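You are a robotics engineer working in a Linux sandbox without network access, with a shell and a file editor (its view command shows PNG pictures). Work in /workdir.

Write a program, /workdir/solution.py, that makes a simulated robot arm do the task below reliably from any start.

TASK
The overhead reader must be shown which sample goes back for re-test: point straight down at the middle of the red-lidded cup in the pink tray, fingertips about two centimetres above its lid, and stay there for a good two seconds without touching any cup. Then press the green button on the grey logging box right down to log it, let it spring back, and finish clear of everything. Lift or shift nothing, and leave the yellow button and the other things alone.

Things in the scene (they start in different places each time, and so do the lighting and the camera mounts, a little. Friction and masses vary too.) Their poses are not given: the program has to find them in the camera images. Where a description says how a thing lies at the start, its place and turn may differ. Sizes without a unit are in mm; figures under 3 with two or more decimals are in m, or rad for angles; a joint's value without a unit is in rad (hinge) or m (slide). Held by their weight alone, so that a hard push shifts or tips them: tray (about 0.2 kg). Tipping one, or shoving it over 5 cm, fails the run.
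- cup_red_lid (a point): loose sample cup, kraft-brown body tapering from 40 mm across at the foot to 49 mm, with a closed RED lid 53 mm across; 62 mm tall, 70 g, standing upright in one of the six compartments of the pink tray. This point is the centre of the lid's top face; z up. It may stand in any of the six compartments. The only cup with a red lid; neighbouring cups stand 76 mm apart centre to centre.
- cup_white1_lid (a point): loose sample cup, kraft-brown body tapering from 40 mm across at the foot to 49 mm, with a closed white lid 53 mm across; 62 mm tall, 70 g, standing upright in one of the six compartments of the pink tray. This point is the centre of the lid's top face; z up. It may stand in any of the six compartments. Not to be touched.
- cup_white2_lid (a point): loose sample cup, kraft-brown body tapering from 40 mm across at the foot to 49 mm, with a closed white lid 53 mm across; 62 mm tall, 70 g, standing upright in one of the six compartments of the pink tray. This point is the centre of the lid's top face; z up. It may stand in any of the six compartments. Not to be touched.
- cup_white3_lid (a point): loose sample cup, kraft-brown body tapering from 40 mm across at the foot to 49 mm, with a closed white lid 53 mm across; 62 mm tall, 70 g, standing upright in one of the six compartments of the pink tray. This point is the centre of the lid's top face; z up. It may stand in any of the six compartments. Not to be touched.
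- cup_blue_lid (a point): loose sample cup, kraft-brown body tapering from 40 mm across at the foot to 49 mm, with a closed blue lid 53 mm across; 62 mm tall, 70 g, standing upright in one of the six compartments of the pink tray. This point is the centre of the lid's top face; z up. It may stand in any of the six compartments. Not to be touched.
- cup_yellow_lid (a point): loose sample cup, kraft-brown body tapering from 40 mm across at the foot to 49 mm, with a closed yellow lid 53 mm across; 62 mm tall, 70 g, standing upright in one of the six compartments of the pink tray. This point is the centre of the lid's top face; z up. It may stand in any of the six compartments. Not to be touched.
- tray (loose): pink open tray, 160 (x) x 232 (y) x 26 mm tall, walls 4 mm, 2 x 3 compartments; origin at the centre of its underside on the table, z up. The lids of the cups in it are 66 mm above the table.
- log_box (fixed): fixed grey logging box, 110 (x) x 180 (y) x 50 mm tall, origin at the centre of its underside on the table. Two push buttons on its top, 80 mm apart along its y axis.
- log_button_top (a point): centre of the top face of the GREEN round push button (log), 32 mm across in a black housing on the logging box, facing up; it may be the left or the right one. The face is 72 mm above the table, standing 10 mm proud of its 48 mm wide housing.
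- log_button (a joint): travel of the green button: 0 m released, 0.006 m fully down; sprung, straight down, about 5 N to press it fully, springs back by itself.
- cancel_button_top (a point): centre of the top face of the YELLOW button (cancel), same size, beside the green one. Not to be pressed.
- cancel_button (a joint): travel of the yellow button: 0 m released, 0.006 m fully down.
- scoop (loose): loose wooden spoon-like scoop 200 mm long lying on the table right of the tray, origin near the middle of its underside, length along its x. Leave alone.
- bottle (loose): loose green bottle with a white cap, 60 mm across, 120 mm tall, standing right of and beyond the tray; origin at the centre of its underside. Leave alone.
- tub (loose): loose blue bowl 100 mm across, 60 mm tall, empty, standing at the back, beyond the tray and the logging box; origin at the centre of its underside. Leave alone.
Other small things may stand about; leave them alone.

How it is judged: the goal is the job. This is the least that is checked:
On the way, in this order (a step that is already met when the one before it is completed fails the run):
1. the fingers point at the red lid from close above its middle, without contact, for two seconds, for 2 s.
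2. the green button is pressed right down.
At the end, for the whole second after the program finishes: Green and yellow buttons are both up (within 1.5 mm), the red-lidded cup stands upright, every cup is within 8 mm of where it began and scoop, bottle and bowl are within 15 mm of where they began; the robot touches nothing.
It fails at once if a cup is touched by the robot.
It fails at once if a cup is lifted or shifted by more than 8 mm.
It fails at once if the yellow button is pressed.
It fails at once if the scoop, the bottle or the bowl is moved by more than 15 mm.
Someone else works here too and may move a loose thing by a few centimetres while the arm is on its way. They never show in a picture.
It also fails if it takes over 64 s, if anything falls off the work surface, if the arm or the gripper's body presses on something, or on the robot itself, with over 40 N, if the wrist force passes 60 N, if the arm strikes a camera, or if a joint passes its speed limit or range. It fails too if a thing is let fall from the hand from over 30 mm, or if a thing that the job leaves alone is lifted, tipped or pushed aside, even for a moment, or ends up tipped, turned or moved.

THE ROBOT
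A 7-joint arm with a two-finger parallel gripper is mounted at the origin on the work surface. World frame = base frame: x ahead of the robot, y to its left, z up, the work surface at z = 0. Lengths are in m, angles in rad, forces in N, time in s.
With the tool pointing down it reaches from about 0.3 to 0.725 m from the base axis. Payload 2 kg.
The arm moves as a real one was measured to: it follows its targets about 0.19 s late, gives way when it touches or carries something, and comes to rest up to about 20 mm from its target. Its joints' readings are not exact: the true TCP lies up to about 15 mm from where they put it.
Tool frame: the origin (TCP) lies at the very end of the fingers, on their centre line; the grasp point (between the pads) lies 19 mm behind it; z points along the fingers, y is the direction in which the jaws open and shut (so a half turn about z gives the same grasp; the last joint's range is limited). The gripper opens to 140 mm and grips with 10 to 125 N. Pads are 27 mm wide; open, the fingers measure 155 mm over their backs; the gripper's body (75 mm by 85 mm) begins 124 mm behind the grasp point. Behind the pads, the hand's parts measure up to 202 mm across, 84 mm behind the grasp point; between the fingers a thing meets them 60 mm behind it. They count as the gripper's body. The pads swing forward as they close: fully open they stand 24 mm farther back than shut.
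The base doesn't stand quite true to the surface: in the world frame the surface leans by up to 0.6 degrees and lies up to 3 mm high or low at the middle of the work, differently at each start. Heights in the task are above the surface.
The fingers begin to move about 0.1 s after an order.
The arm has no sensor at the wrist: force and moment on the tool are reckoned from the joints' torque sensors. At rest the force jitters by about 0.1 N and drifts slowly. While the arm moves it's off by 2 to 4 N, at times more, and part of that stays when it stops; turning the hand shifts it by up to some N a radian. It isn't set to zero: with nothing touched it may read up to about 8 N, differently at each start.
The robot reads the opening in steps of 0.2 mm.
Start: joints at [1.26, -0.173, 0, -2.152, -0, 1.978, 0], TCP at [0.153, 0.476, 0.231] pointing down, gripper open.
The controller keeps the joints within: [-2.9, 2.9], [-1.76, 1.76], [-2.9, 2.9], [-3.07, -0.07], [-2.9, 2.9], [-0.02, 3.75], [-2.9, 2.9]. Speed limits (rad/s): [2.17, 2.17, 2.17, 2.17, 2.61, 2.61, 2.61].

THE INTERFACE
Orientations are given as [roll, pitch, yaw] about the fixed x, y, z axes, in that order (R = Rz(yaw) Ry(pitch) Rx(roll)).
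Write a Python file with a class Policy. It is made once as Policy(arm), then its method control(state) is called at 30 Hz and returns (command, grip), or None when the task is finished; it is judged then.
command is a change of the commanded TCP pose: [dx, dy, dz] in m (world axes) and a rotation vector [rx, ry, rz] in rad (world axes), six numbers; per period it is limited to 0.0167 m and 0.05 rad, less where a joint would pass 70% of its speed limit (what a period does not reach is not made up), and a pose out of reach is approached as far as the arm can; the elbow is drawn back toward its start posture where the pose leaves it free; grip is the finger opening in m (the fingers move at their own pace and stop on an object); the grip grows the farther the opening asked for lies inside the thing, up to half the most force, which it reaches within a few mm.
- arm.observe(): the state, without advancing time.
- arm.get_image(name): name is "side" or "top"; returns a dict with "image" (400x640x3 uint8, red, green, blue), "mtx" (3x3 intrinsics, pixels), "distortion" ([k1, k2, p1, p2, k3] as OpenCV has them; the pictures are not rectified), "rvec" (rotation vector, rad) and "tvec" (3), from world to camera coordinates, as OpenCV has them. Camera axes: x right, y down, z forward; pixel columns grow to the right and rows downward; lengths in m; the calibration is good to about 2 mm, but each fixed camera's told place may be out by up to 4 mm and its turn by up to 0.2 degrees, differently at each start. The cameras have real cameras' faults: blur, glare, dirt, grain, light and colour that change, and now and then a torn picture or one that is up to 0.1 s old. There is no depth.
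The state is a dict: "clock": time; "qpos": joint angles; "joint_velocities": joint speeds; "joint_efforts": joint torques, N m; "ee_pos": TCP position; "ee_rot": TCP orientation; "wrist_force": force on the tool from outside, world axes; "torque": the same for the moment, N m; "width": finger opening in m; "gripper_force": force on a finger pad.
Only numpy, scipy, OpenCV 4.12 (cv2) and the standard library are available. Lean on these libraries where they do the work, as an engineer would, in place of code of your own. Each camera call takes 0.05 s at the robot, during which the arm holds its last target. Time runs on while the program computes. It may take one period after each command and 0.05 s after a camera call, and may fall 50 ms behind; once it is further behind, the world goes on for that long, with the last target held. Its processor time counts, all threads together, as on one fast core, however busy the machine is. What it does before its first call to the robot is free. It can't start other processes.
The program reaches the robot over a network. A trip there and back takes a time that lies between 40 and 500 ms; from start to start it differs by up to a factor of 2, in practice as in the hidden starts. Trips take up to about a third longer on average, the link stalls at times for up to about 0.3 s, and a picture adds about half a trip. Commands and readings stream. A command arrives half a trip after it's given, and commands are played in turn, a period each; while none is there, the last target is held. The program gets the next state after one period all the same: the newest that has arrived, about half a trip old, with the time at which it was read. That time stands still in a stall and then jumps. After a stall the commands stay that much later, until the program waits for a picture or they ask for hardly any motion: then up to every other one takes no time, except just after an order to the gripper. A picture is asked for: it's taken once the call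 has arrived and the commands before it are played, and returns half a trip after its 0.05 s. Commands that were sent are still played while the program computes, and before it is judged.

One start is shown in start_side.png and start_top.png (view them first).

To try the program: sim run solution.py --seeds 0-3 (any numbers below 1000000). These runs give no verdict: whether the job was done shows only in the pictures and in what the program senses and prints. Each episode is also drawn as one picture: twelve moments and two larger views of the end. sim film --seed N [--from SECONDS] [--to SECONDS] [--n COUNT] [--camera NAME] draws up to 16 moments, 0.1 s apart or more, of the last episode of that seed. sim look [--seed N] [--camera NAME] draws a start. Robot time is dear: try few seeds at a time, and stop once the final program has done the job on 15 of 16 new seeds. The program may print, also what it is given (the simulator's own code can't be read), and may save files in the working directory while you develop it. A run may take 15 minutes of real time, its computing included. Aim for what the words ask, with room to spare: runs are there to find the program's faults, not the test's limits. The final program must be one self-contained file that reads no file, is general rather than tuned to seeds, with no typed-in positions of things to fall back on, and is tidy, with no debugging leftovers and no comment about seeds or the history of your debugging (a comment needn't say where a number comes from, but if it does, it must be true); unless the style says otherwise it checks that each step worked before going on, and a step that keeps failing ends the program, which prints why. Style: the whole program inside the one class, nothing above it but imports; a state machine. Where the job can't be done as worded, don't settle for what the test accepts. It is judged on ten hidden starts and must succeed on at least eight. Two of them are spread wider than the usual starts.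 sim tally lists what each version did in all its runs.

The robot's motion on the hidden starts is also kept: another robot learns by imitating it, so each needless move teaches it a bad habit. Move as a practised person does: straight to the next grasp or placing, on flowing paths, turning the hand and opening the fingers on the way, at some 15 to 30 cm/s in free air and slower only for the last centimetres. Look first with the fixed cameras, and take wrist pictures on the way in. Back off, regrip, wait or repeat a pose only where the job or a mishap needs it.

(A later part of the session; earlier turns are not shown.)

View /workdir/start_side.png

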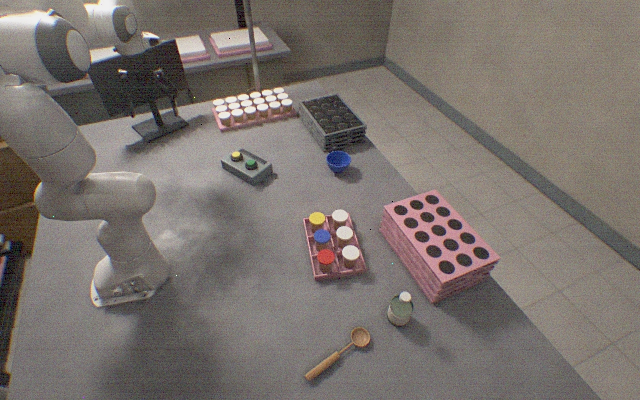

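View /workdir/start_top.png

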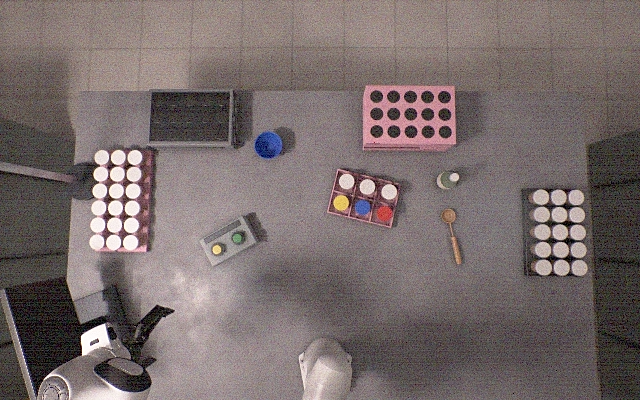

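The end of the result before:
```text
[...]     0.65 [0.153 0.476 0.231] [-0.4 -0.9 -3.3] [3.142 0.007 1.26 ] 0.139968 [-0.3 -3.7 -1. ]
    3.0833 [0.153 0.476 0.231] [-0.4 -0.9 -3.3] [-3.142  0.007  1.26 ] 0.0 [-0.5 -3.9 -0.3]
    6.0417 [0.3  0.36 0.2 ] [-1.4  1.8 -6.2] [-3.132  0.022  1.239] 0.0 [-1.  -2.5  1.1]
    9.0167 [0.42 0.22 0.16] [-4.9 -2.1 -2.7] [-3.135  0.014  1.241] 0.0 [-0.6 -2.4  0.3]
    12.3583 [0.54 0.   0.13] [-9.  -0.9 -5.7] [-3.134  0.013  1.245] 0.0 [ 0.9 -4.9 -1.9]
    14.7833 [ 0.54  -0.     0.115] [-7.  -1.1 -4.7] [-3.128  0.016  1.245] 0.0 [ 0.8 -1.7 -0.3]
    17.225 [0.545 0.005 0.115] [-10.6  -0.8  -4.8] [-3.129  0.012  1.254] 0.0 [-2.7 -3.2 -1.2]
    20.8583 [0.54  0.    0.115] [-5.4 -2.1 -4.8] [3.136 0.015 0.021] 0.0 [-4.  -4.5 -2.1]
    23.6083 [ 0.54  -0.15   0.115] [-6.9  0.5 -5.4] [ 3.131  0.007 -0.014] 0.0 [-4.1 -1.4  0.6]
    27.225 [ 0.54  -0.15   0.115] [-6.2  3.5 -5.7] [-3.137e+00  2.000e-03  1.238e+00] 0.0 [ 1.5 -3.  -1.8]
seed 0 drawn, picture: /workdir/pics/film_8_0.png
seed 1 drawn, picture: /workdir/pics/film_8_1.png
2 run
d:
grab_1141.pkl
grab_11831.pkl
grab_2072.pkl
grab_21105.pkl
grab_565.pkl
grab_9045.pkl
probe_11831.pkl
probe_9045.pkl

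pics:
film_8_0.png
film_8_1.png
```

```bash
cd /workdir; cat > v2.py <<'E'
import pickle,glob,cv2,numpy as np
def proj(c,P): return cv2.projectPoints(np.array(P,float).reshape(-1,3),np.array(c['rvec']),np.array(c['tvec']),np.array(c['mtx']),np.array(c['distortion']))[0].reshape(-1,2)
for n in('top','side'):
  L=[]
  for f in sorted(glob.glob('d/probe*')):
    log,sh=pickle.load(open(f,'rb'))
    for d in sh:
        c=d[n];p=d['st']['ee_pos'];u=proj(c,p+[0,0,.06])[0].round()
        im=cv2.getRectSubPix(c['image'][...,::-1].copy(),(91,91),tuple(u)); im=cv2.resize(im,None,fx=4,fy=4,interpolation=cv2.INTER_CUBIC)
        t=(proj(c,p)[0]-u+45.5)*4; cv2.circle(im,tuple(t.astype(int)),2,(0,255,0),-1);L.append(im)
  cv2.imwrite(n+'.png',np.vstack([np.hstack(L[i:i+5]) for i in range(0,20,5)]))
E
python3 v2.py
```

View /workdir/side.png

View /workdir/top.png

View /workdir/pics/film_8_0.png

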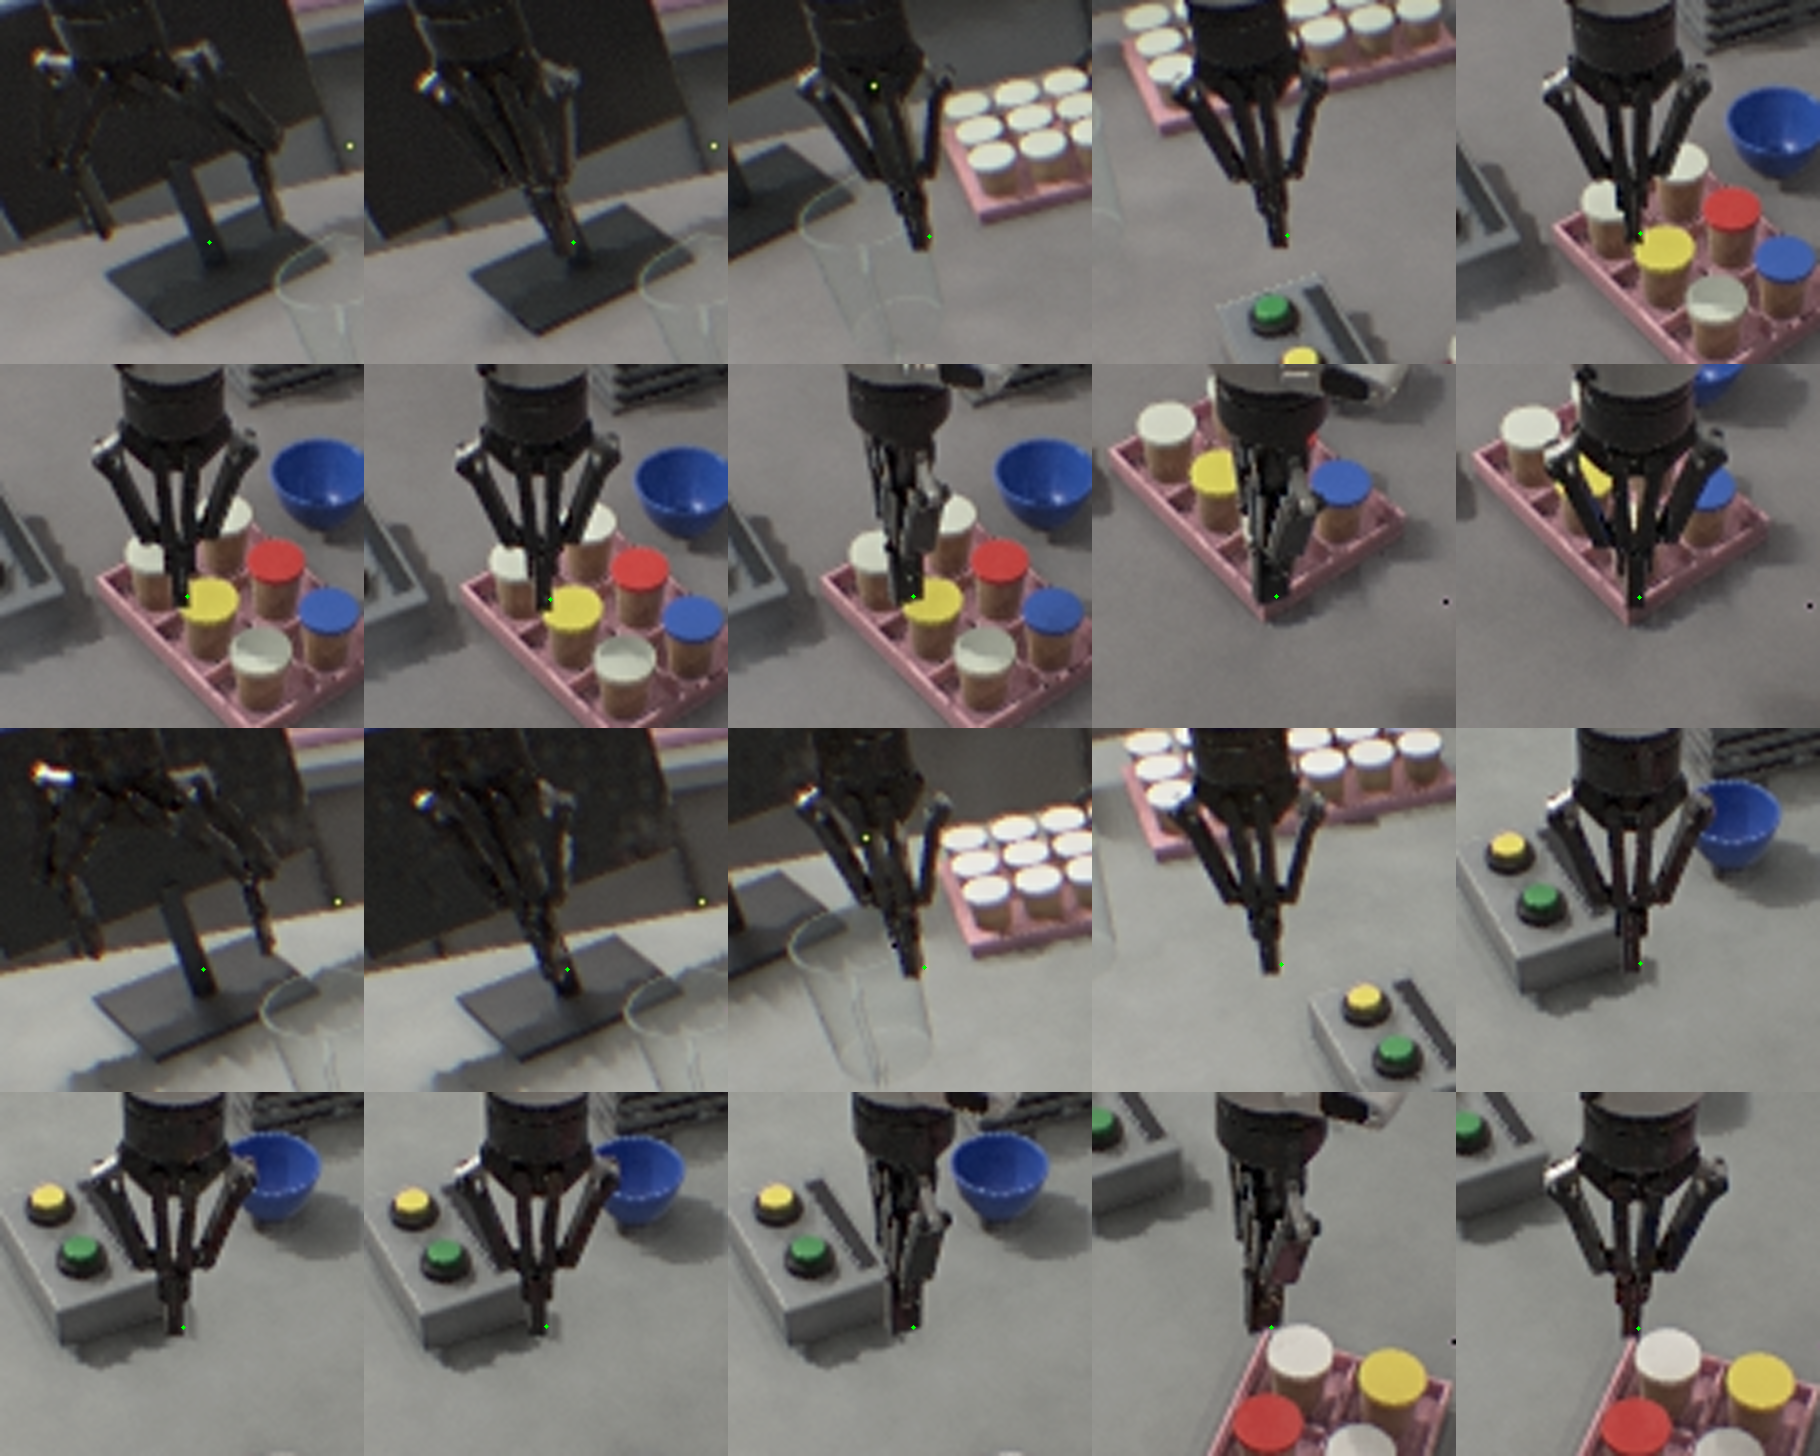

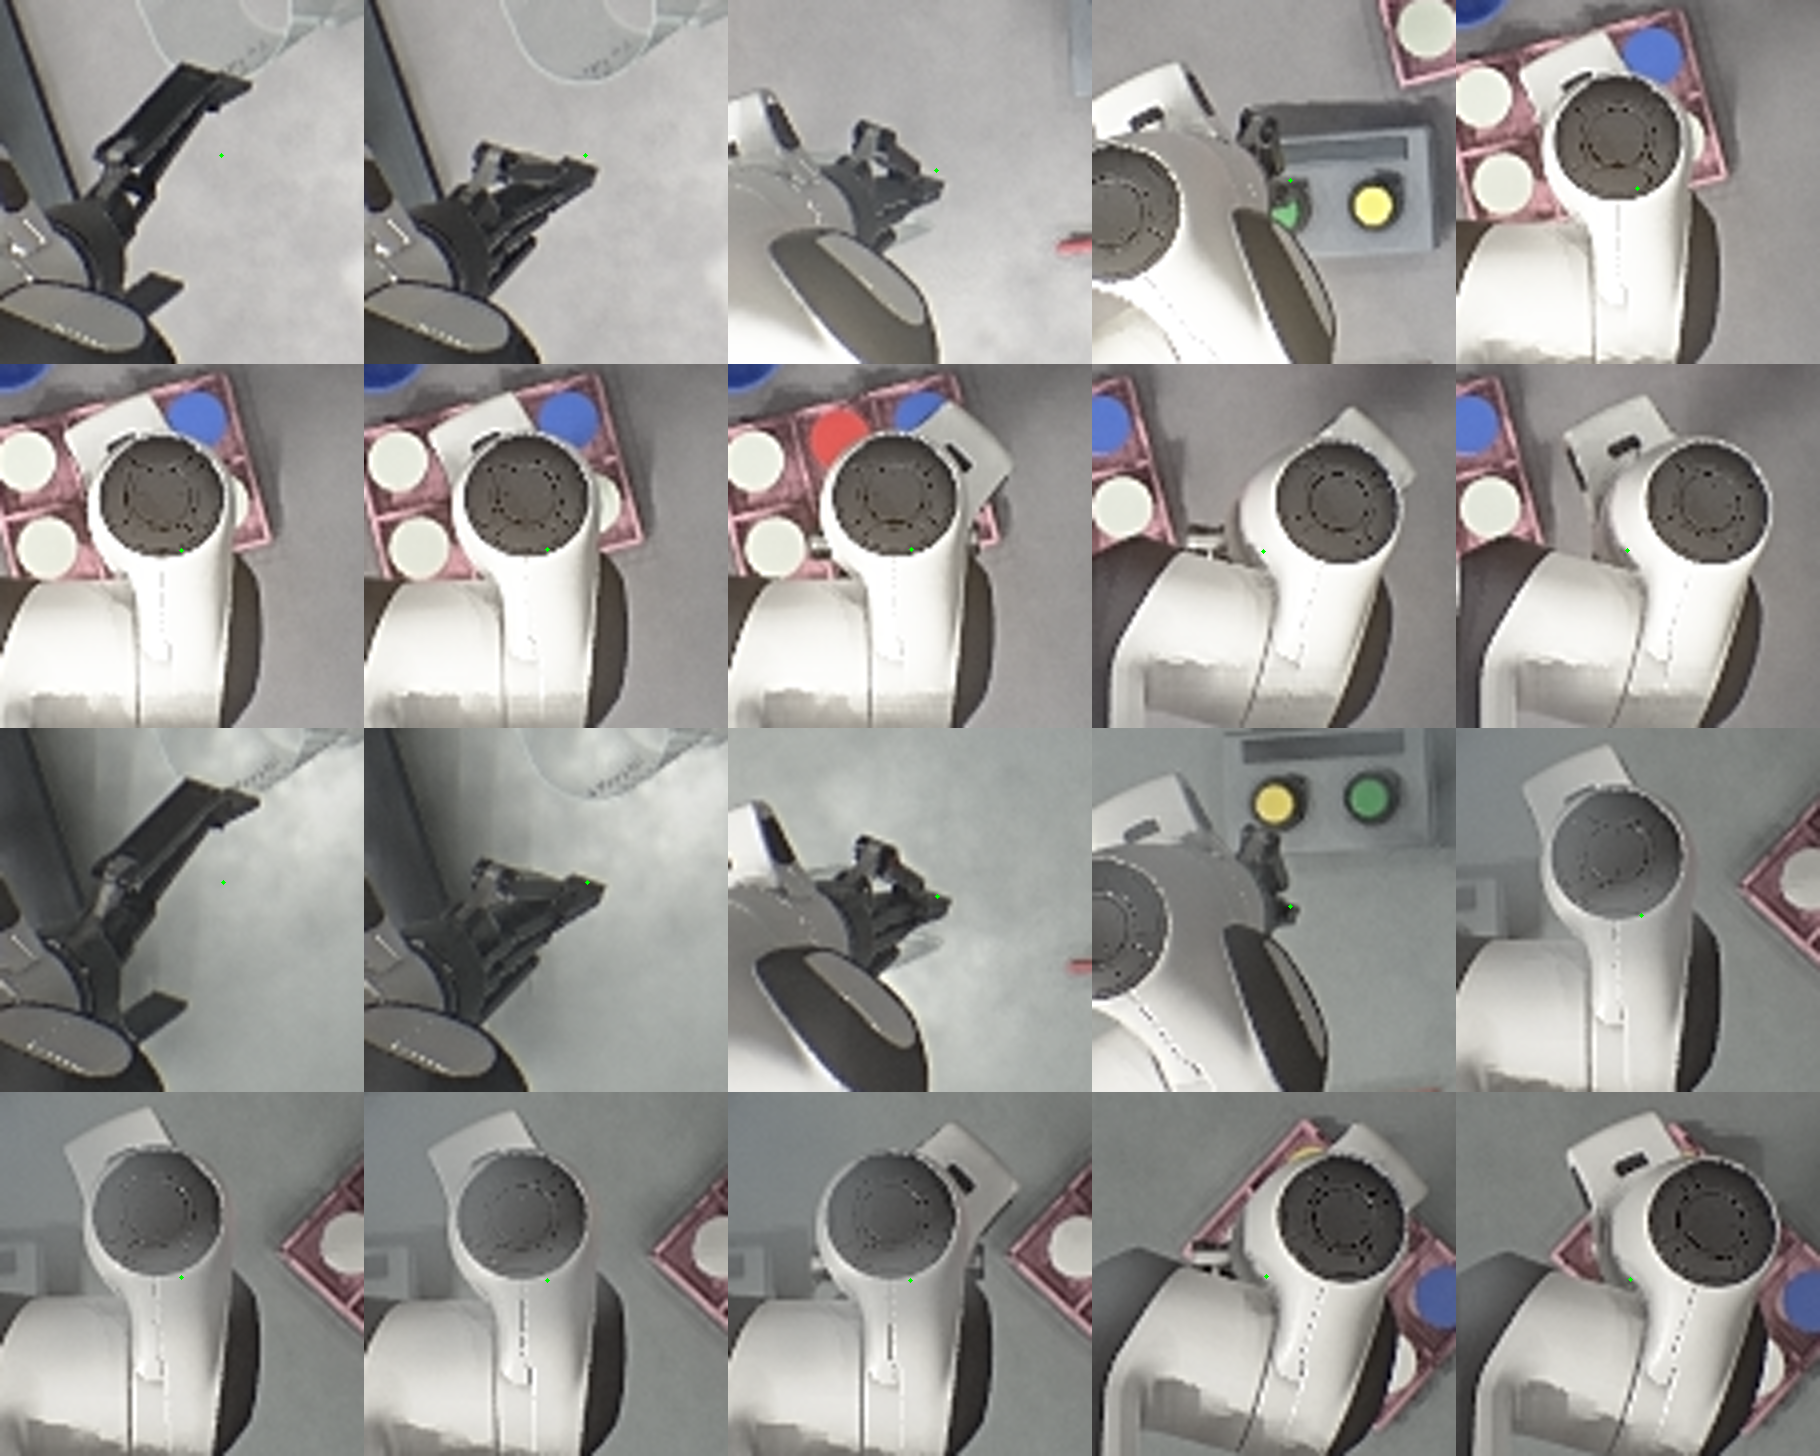

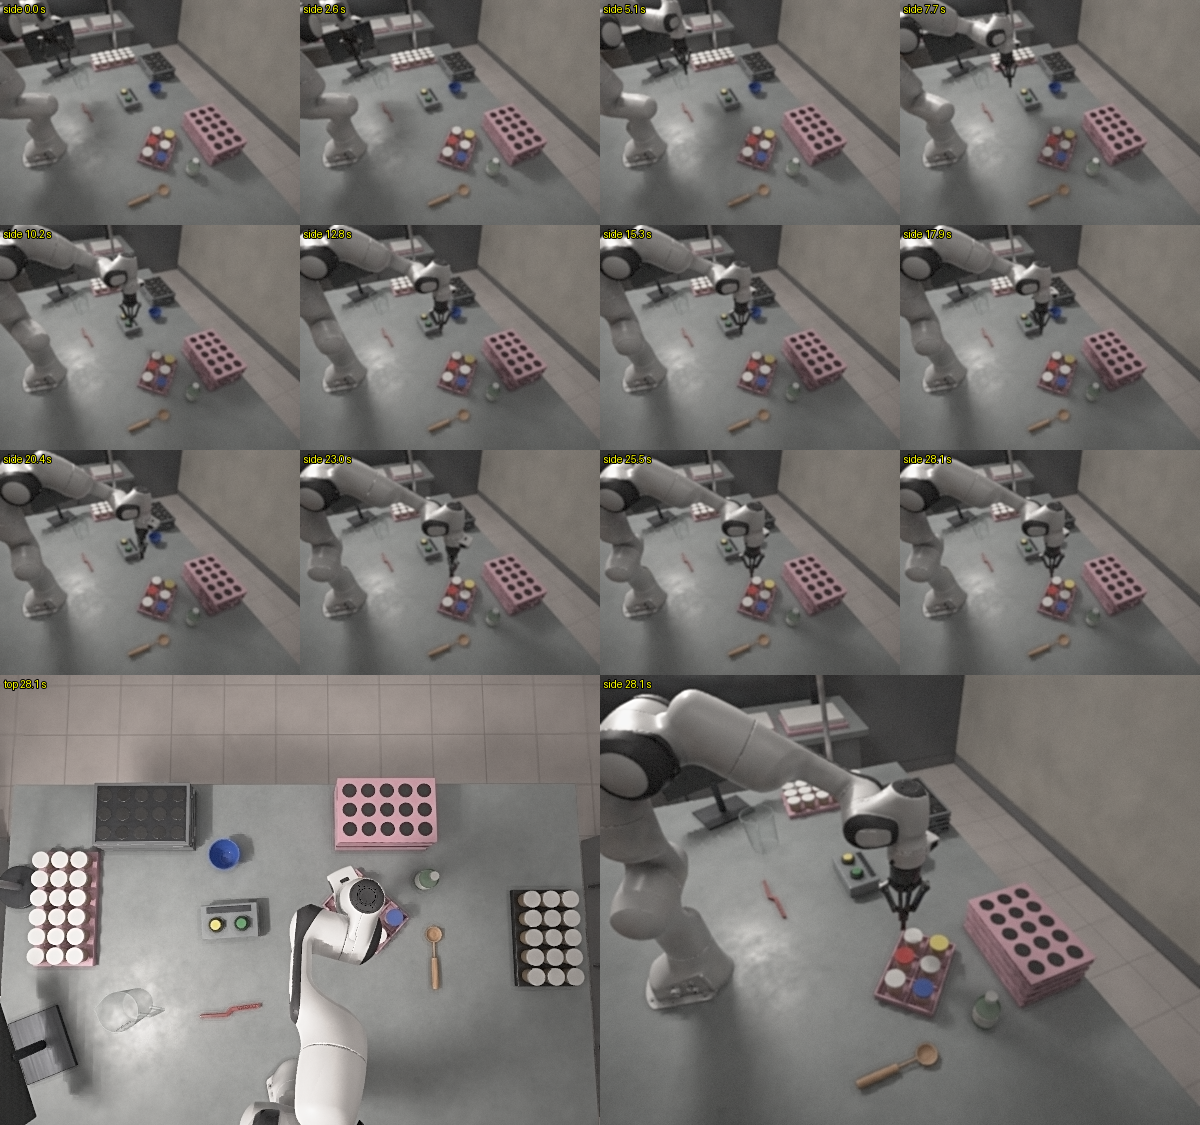

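```bash
cd /workdir; cat > com.py <<'E'
import pickle,glob,cv2,numpy as np
from scipy.spatial.transform import Rotation as Ro
np.set_printoptions(precision=2,suppress=True,linewidth=170)
def proj(c,P): return cv2.projectPoints(np.array(P,float).reshape(-1,3),np.array(c['rvec']),np.array(c['tvec']),np.array(c['mtx']),np.array(c['distortion']))[0].reshape(-1,2)
def fk(q):
    T=np.eye(4);h=np.pi/2
    for (a,d,al),t in zip([(0,.333,0),(0,0,-h),(0,.316,h),(.0825,0,h),(-.0825,.384,-h),(0,0,h),(.088,0,h)],q):
        c,s,ca,sa=np.cos(t),np.sin(t),np.cos(al),np.sin(al)
        T=T@np.array([[c,-s,0,a],[s*ca,c*ca,-sa,-d*sa],[s*sa,c*sa,ca,d*ca],[0,0,0,1]])
    return T
E
cat > a.py <<'E'
from com import *
L=[];C=[]
for f in sorted(glob.glob('d/probe*')):
    log,sh=pickle.load(open(f,'rb'))
    for i in (3,5,7,9):
        st=sh[i]['st'];T=fk(st['qpos']);R=Ro.from_euler('xyz',st['ee_rot']).as_matrix()
        print(T[:3,:3].T@(st['ee_pos']-T[:3,3])*1e3,Ro.from_matrix(T[:3,:3].T@R).as_rotvec())
        y,h=np.meshgrid(np.arange(-90,90,.4),np.arange(230,-30,-.4))
        P=np.stack([0*y,y,-h] if i!=7 else [y,0*y,-h],-1).reshape(-1,3)/1e3@R.T+st['ee_pos']
        c=sh[i]['side'];m=proj(c,P).reshape(*y.shape,2).astype('f4')
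        im=cv2.remap(c['image'][...,::-1].copy(),m,None,cv2.INTER_CUBIC); im=(255*(im/255)**.7).astype('u1')
        for a in range(-80,90,20):
            for b in range(-20,230,20): cv2.circle(im,(int((a+90)/.4),int((230-b)/.4)),1+(a==0 or b%100==0),(0,255,0),-1)
        L.append(im)
        u=proj(c,T[:3,3])[0];C.append(cv2.resize(cv2.getRectSubPix(c['image'][...,::-1].copy(),(100,100),tuple(u.round())),None,fx=4,fy=4,interpolation=cv2.INTER_CUBIC))
cv2.imwrite('a.png',np.vstack([np.hstack(L[:4]),np.hstack(L[4:])]))
cv2.imwrite('b.png',np.vstack([np.hstack(C[:4]),np.hstack(C[4:])]))
for st,c,y in log[180:360:3]: print('%.2f'%st['clock'],c*1e3,st['ee_pos']*1e3,st['wrist_force'])
print([(round(s['clock'],2),round(s['width'],3)) for s,_,_ in log[:50:4]])
E
python3 a.py
```

View /workdir/a.png

View /workdir/b.png

```text
[  0.    -0.   350.87] [ 0.  0. -0.]
[  0.    -0.   350.87] [ 0.  0. -0.]
[  0.    -0.   350.87] [ 0.  0. -0.]
[  0.    -0.   350.87] [0. 0. 0.]
[  0.    -0.   350.87] [ 0.  0. -0.]
[  0.    -0.   350.87] [ 0.  0. -0.]
[ -0.    -0.   350.87] [ 0. -0.  0.]
[  0.    -0.   350.87] [0. 0. 0.]
8.05 [420.01 219.98 160.  ] [414.33 219.44 157.41] [ 3.7   3.9  -4.84]
8.90 [420.65 218.81 159.84] [415.11 217.9  157.33] [ 1.96  3.13 -3.8 ]
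9.01 [423.13 214.26 159.22] [415.11 217.9  157.33] [ 2.    3.09 -3.73]
9.07 [428.18 205.   157.95] [415.11 217.9  157.33] [ 2.    3.04 -3.72]
9.19 [436.02 190.62 155.99] [415.21 217.72 157.35] [ 1.95  2.75 -3.23]
9.30 [446.46 171.49 153.39] [415.8  216.63 157.28] [ 1.86  3.33 -2.93]
9.40 [458.98 148.54 150.26] [417.52 213.7  156.98] [ 0.99  3.75 -5.06]
9.45 [472.84 123.13 146.79] [419.14 210.95 156.69] [ 0.23  3.76 -4.6 ]
9.60 [487.16  96.87 143.21] [427.63 195.97 154.76] [ 0.32  2.92 -3.96]
9.69 [501.02  71.46 139.74] [435.45 181.2  152.52] [ 2.23  1.79 -5.4 ]
9.80 [513.54  48.51 136.61] [445.   161.23 149.16] [ 2.5   3.99 -3.25]
9.88 [523.98  29.38 134.01] [453.17 143.41 146.  ] [-0.12  2.63 -4.08]
10.00 [531.82  15.   132.05] [466.84 113.87 141.73] [ 0.05  3.26 -5.92]
10.07 [536.87   5.74 130.78] [476.65  93.41 139.34] [ 1.85  4.42 -5.45]
10.20 [539.35   1.19 130.16] [492.57  61.39 135.67] [ 0.03  1.96 -6.47]
10.30 [539.99   0.02 130.  ] [503.92  39.39 132.83] [ 2.67  2.79 -3.53]
10.40 [540.   0. 130.] [513.4   21.86 130.13] [ 2.64  3.77 -4.56]
10.49 [540.   0. 130.] [520.18  10.21 127.92] [ 1.39  3.31 -4.97]
10.57 [540.   0. 130.] [524.75   2.99 126.26] [ 1.78  2.39 -4.  ]
10.71 [540.   0. 130.] [528.95  -2.85 124.61] [ 2.02  2.33 -3.33]
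10.78 [540.   0. 130.] [529.98  -3.39 124.25] [ 1.12  3.04 -3.1 ]
10.89 [540.   0. 130.] [530.58  -2.4  124.27] [ 0.91  3.48 -2.77]
11.00 [540.   0. 130.] [530.84  -1.34 124.44] [ 1.73  3.62 -5.19]
11.10 [540.   0. 130.] [530.93  -1.   124.49] [ 1.25  2.81 -5.17]
11.19 [540.   0. 130.] [530.95  -1.01 124.47] [ 1.02  2.89 -5.4 ]
11.29 [540.   0. 130.] [530.95  -1.1  124.42] [ 0.42  2.6  -5.64]
12.18 [540.     0.   129.83] [530.98  -0.89 124.3 ] [ 1.37  2.99 -5.91]
12.27 [540.     0.   127.98] [530.99  -0.88 124.31] [ 1.21  2.85 -5.85]
12.35 [540.     0.   124.05] [531.    -0.86 124.32] [ 1.31  3.07 -5.77]
12.47 [540.     0.   119.48] [531.    -0.86 124.31] [ 1.35  3.07 -5.59]
12.57 [540.     0.   116.15] [530.98  -0.77 124.27] [ 1.65  3.29 -5.39]
12.68 [540.     0.   115.02] [530.8   -0.74 123.71] [ 1.52  3.18 -5.45]
12.78 [540.  -0. 115.] [531.22  -0.96 121.59] [ 2.99  4.42 -4.29]
12.88 [540.  -0. 115.] [531.93  -1.32 118.31] [ 1.95  2.95 -3.67]
12.97 [540.  -0. 115.] [532.47  -1.56 115.33] [ 2.19  1.35 -3.36]
13.08 [540.  -0. 115.] [532.82  -1.72 112.04] [ 3.18  3.1  -2.93]
13.14 [540.  -0. 115.] [532.87  -1.74 111.15] [ 2.42  2.4  -3.86]
13.28 [540.  -0. 115.] [532.92  -1.65 110.66] [ 1.96  2.08 -3.82]
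13.38 [540.  -0. 115.] [532.99  -1.63 110.66] [ 1.56  2.18 -3.69]
13.46 [540.  -0. 115.] [533.    -1.57 110.62] [ 0.93  2.46 -3.61]
13.57 [540.  -0. 115.] [533.02  -1.49 110.59] [ 1.06  2.33 -3.62]
13.67 [540.  -0. 115.] [533.03  -1.4  110.57] [ 1.18  2.2  -3.7 ]
14.52 [540.06   0.06 115.  ] [533.03  -1.08 110.44] [ 0.71  2.59 -3.47]
14.60 [540.67   0.67 115.  ] [533.04  -1.07 110.46] [ 0.82  2.61 -3.46]
14.70 [541.98   1.98 115.  ] [533.04  -1.08 110.45] [ 0.83  2.42 -3.44]
14.82 [543.51   3.51 115.  ] [533.04  -1.05 110.45] [ 0.87  2.45 -3.55]
14.91 [544.62   4.62 115.  ] [533.07  -0.95 110.46] [ 0.94  2.14 -3.64]
15.02 [544.99   4.99 115.  ] [533.17  -0.48 110.46] [ 0.94  2.48 -3.86]
15.13 [545.   5. 115.] [533.41   0.7  110.48] [-0.5   1.98 -3.28]
15.22 [545.   5. 115.] [533.6    1.86 110.5 ] [ 0.35  1.45 -3.09]
15.32 [545.   5. 115.] [533.86   3.26 110.45] [ 1.09  1.62 -3.68]
15.43 [545.   5. 115.] [534.09   3.96 110.37] [ 1.08  1.27 -4.59]
15.53 [545.   5. 115.] [534.24   4.1  110.31] [ 0.37  1.05 -4.88]
15.63 [545.   5. 115.] [534.32   3.97 110.25] [ 1.29  1.2  -4.94]
15.73 [545.   5. 115.] [534.35   3.86 110.24] [ 1.84  1.57 -4.75]
15.79 [545.   5. 115.] [534.37   3.83 110.25] [ 1.8   1.79 -5.06]
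15.92 [545.   5. 115.] [534.37   3.89 110.24] [ 1.41  2.01 -5.04]
16.02 [545.   5. 115.] [534.38   3.97 110.24] [ 1.61  2.07 -4.85]
16.81 [545.   5. 115.] [534.39   4.15 110.22] [ 1.17  2.59 -5.12]
16.89 [544.97   4.97 115.  ] [534.39   4.15 110.22] [ 1.42  2.33 -4.98]
[(0.0, 0.14), (0.7, 0.14), (0.82, 0.14), (0.99, 0.116), (1.1, 0.088), (1.23, 0.055), (1.37, 0.022), (1.52, 0.0), (1.67, 0.0), (1.78, 0.0), (1.92, 0.0), (2.03, 0.0), (2.17, 0.0)]
```

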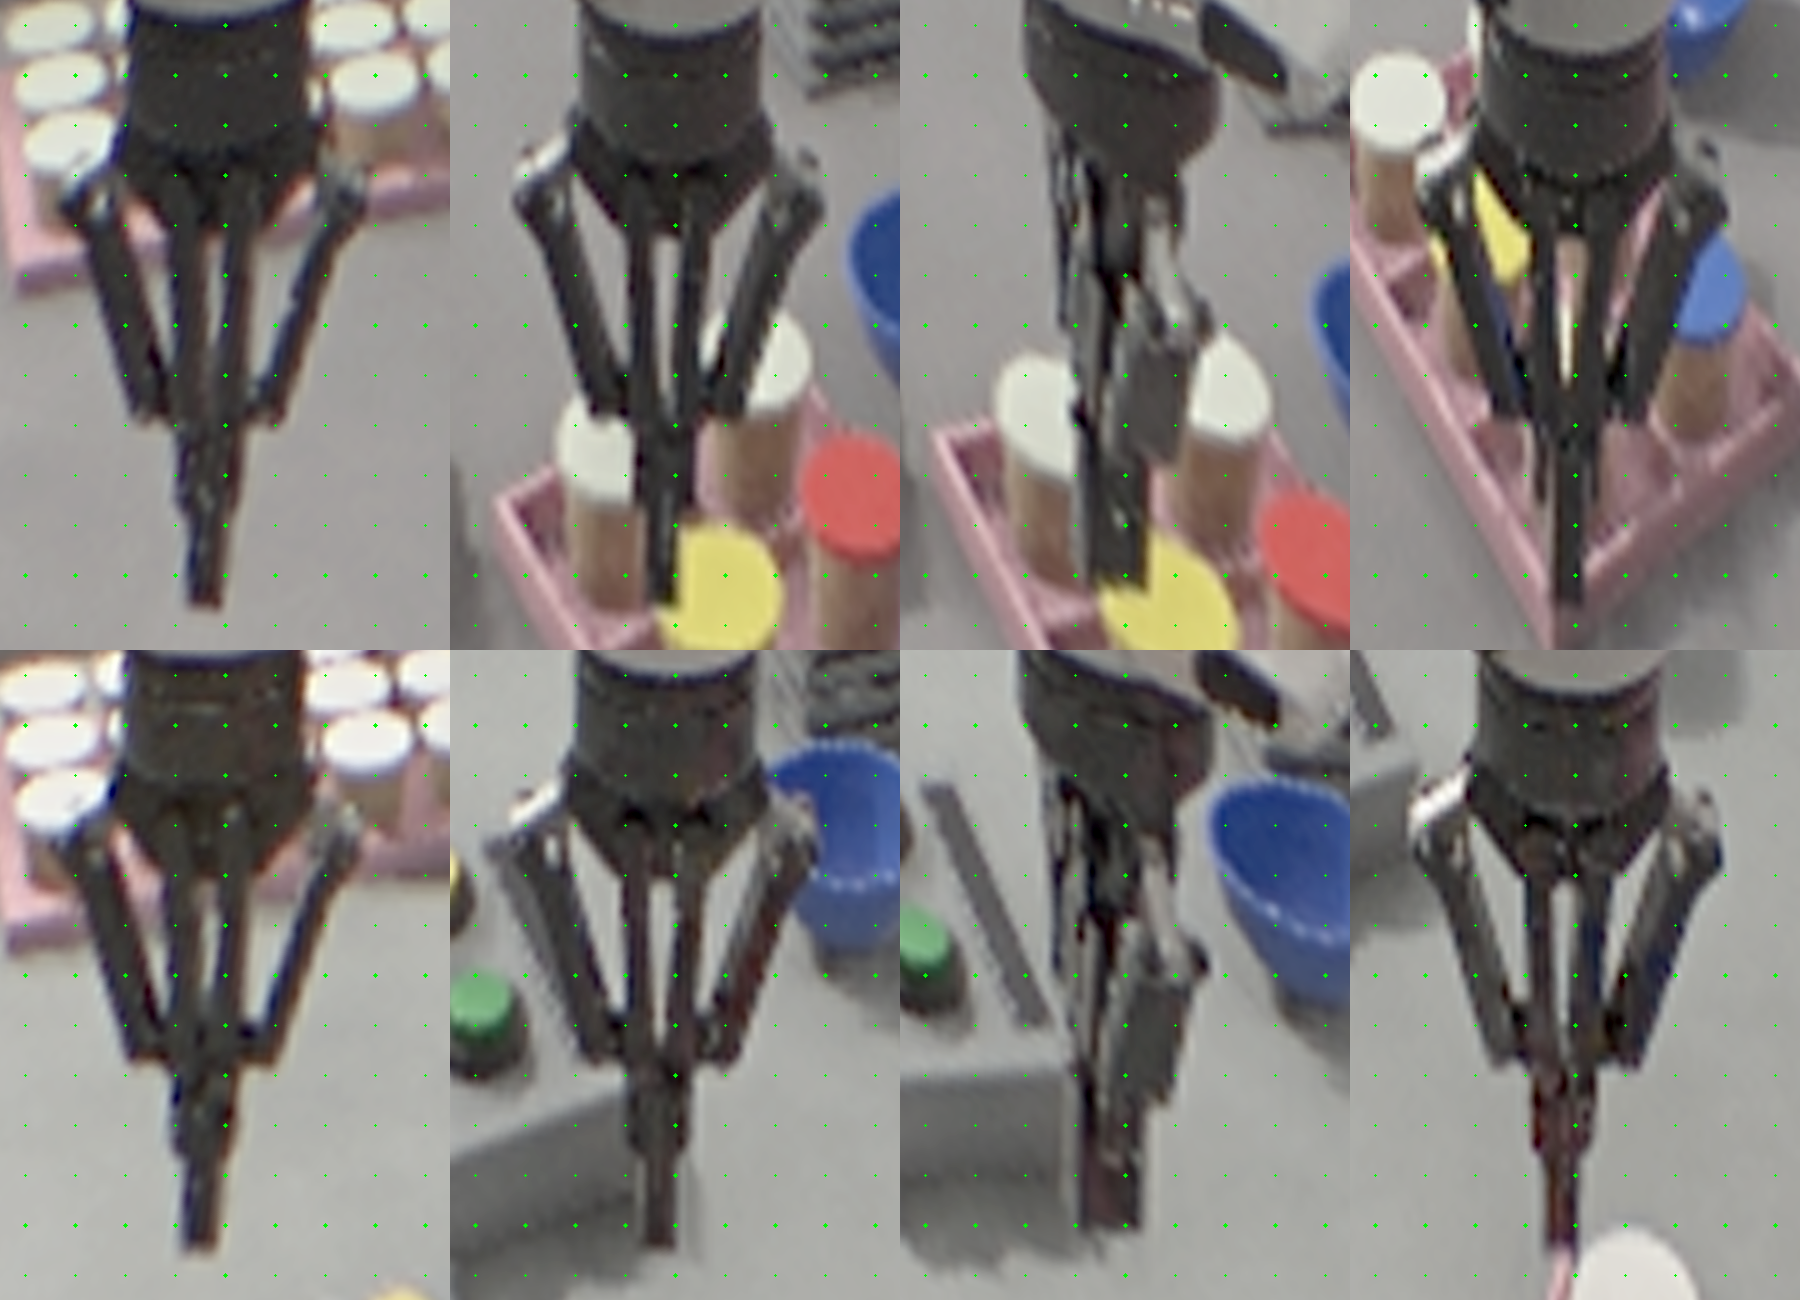

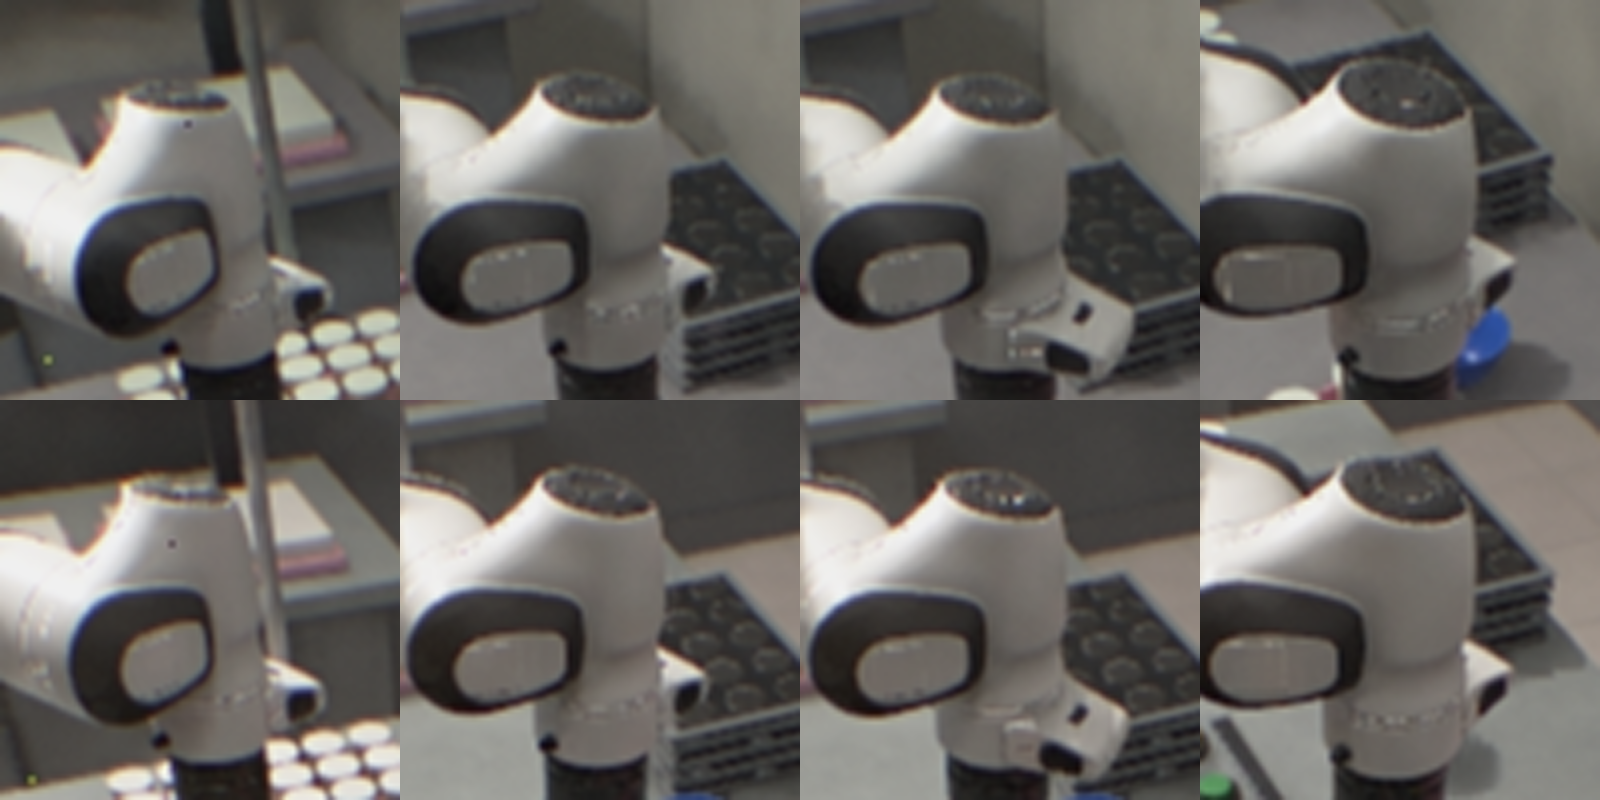

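```bash
cd /workdir; cat > fit.py <<'E'
from com import *
from scipy.optimize import minimize
from scipy.spatial import ConvexHull
def outline(c,solids):
    H=[ConvexHull(proj(c,s)) for s in solids];P=[];N=[];W=[]
    for h in H:
        v=h.points[h.vertices];e=np.roll(v,-1,0)-v;l=np.linalg.norm(e,axis=1);s=np.r_[0,np.cumsum(l)]
        t=np.arange(.25,s[-1],.5);i=np.searchsorted(s,t)-1;d=e[i]/l[i,None];p=v[i]+d*(t-s[i])[:,None];n=d[:,::-1]*[1,-1]
        k=np.ones(len(p),bool)
        for o in H:
            if o is not h: k&=((p+n*.7)@o.equations[:,:2].T+o.equations[:,2]).max(1)>0
        P.append(p[k]);N.append(n[k])
    return np.vstack(P),np.vstack(N)
def score(F,p,n,S):
    g=lambda x:cv2.remap(F,(x[None]+S[:,None]).astype('f4'),None,cv2.INTER_CUBIC)
    d=g(p-.6*n)-g(p+.6*n);return (d/np.sqrt(abs(d)+10)).mean(1)
def match(F,p,n,r=7):
    s=np.zeros(2)
    for R,st in((r,.5),(.5,.1)):
        a=np.arange(-R,R+1e-6,st);S=s+np.stack(np.meshgrid(a,a),-1).reshape(-1,2);sc=score(F,p,n,S);s=S[sc.argmax()]
    return s,sc.max()
def dark(c): return -cv2.GaussianBlur(c['image'].astype('f4').mean(2),(0,0),.5)
def edges(F,p,n):
    t=np.arange(-1.5,1.51,.05);g=lambda o:cv2.remap(F,(p[None]+(t+o)[:,None,None]*n[None]).astype('f4'),None,cv2.INTER_CUBIC)
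    d=g(-.6)-g(.6);return t[d.argmax(0)],d.max(0)
HAND=[(11,[(0,0),(6.5,0),(7,70),(0,70)]),(11,[(0,39),(11,39),(13,75),(0,75)]),(13,[(0,76),(30,76),(33,85),(0,85)]),
 (13,[(20,80),(30,76),(60,158),(50,160)]),(17,[(3,80),(12,80),(17,180),(8,180)]),(17,[(0,155),(18,155),(40,186),(37,215),(0,215)])]
def hand(st,M):
    R=Ro.from_euler('xyz',st['ee_rot']).as_matrix()
    return [np.array([(x,s*y,-h) for y,h in poly for x in(-t,t)])/1e3@R.T+st['ee_pos'] for t,poly in M for s in(-1,1)]
def cap(st,x):
    T=fk(np.r_[st['qpos'][:6],0]);a=np.linspace(0,2*np.pi,40,endpoint=False)
    P=Ro.from_euler('y',x[3],degrees=True).apply(np.c_[np.cos(a)*x[4],np.sin(a)*x[5],0*a])+x[:3]
    return [P/1e3@T[:3,:3].T+T[:3,3]]
def draw(c,p,sz=70,k=5):
    u=((p.max(0)+p.min(0))/2).round();im=cv2.resize(cv2.getRectSubPix(c['image'][...,::-1].copy(),(sz+1,sz+1),tuple(u)),None,fx=k,fy=k,interpolation=cv2.INTER_CUBIC)
    for q in ((p-u+sz/2+.5)*k).astype(int): cv2.circle(im,tuple(q),0,(0,255,0),-1)
    return im
if __name__=='__main__':
  SH=[pickle.load(open(f,'rb'))[1] for f in sorted(glob.glob('d/probe*'))]
  ims=[(d[n],d['st'],dark(d[n])) for sh in SH for d in (sh[3],sh[4],sh[7],sh[9]) for n in('top','side')]
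  f=lambda y:-np.mean([match(F,*outline(c,cap(st,np.r_[0,0,-78,y])))[1] for c,st,F in ims])
  r=minimize(f,[-8,34,34],method='Nelder-Mead',options=dict(maxfev=80));print(r.x,r.fun)
  L=[]
  for c,st,F in ims:
    p,n=outline(c,cap(st,np.r_[0,0,-78,r.x]));s,sc=match(F,p,n);print(s,sc);L.append(draw(c,p+s,44))
  cv2.imwrite('b.png',np.vstack([np.hstack(L[:8]),np.hstack(L[8:])]))
  L=[]
  for sh in SH:
    for i in(3,5,7,9):
        c=sh[i]['side'];p,n=outline(c,hand(sh[i]['st'],HAND));s,sc=match(dark(c),p,n);print('hand',s,sc);L.append(draw(c,p+s,70,7))
  cv2.imwrite('a.png',np.vstack([np.hstack(L[:4]),np.hstack(L[4:])]))
  # tears: row-band shifts between frames of the same still scene
  G=[[d[n]['image'] for d in sh] for sh in SH for n in('top','side')]+[[c['image'] for c in pickle.load(open(f,'rb'))[n]] for f in glob.glob('d/grab*') for n in('top','side')]
  for j,g in enumerate(G):
    for i in range(1,len(g)):
        a,b=[x.astype('f4').mean(2) for x in(g[i-1],g[i])]
        s=[int(cv2.matchTemplate(a[y:y+25,400:],b[y:y+25,425:-25],cv2.TM_CCOEFF_NORMED).argmax())-25 for y in range(0,400,25)]
        if np.count_nonzero(s)>1: print(j,i,s)
E
python3 fit.py
```

View /workdir/a.png

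View /workdir/b.png

```text
[-11.63  34.07  33.41] -6.542858123779297
[-1.4  1.4] 9.215592
[1.5 4.1] 4.2072797
[-3.1  1.8] 9.82776
[0.6 4.6] 4.3452864
[-3.1  1.8] 9.909219
[0.7 4.5] 4.6833
[-3.9  1.7] 9.923243
[0.5 4.7] 5.327486
[ 0.3 -1.7] 8.111916
[ 4.4 -1.8] 2.0601897
[-1.2 -1.1] 6.8473277
[0.2 3.9] 4.4054985
[-1.1 -1. ] 7.023084
[0.1 3.9] 4.1925855
[-1.9 -1.1] 9.106478
[-0.3  4. ] 5.499484
hand [-1.3  1.3] 4.6814203
hand [-1.3  0.7] 5.159962
hand [-1.2  0.1] 4.2694044
hand [-1.1 -0.3] 3.5138788
hand [-2.1  0.6] 5.195333
hand [-1.9  1. ] 5.0085526
hand [-1.7 -0.3] 4.2072635
hand [-1.7 -0.2] 4.71604
0 8 [-24, -1, 0, 0, 0, 0, 0, 0, 0, 0, 0, 0, 0, 0, 0, 0]
3 4 [0, 0, 0, 0, 0, 0, 0, 0, 0, 0, 0, 0, 0, 0, 1, 1]
13 1 [-1, 1, 1, -1, 0, 0, 0, 0, 0, 0, 0, 0, 0, 0, 0, -1]
```

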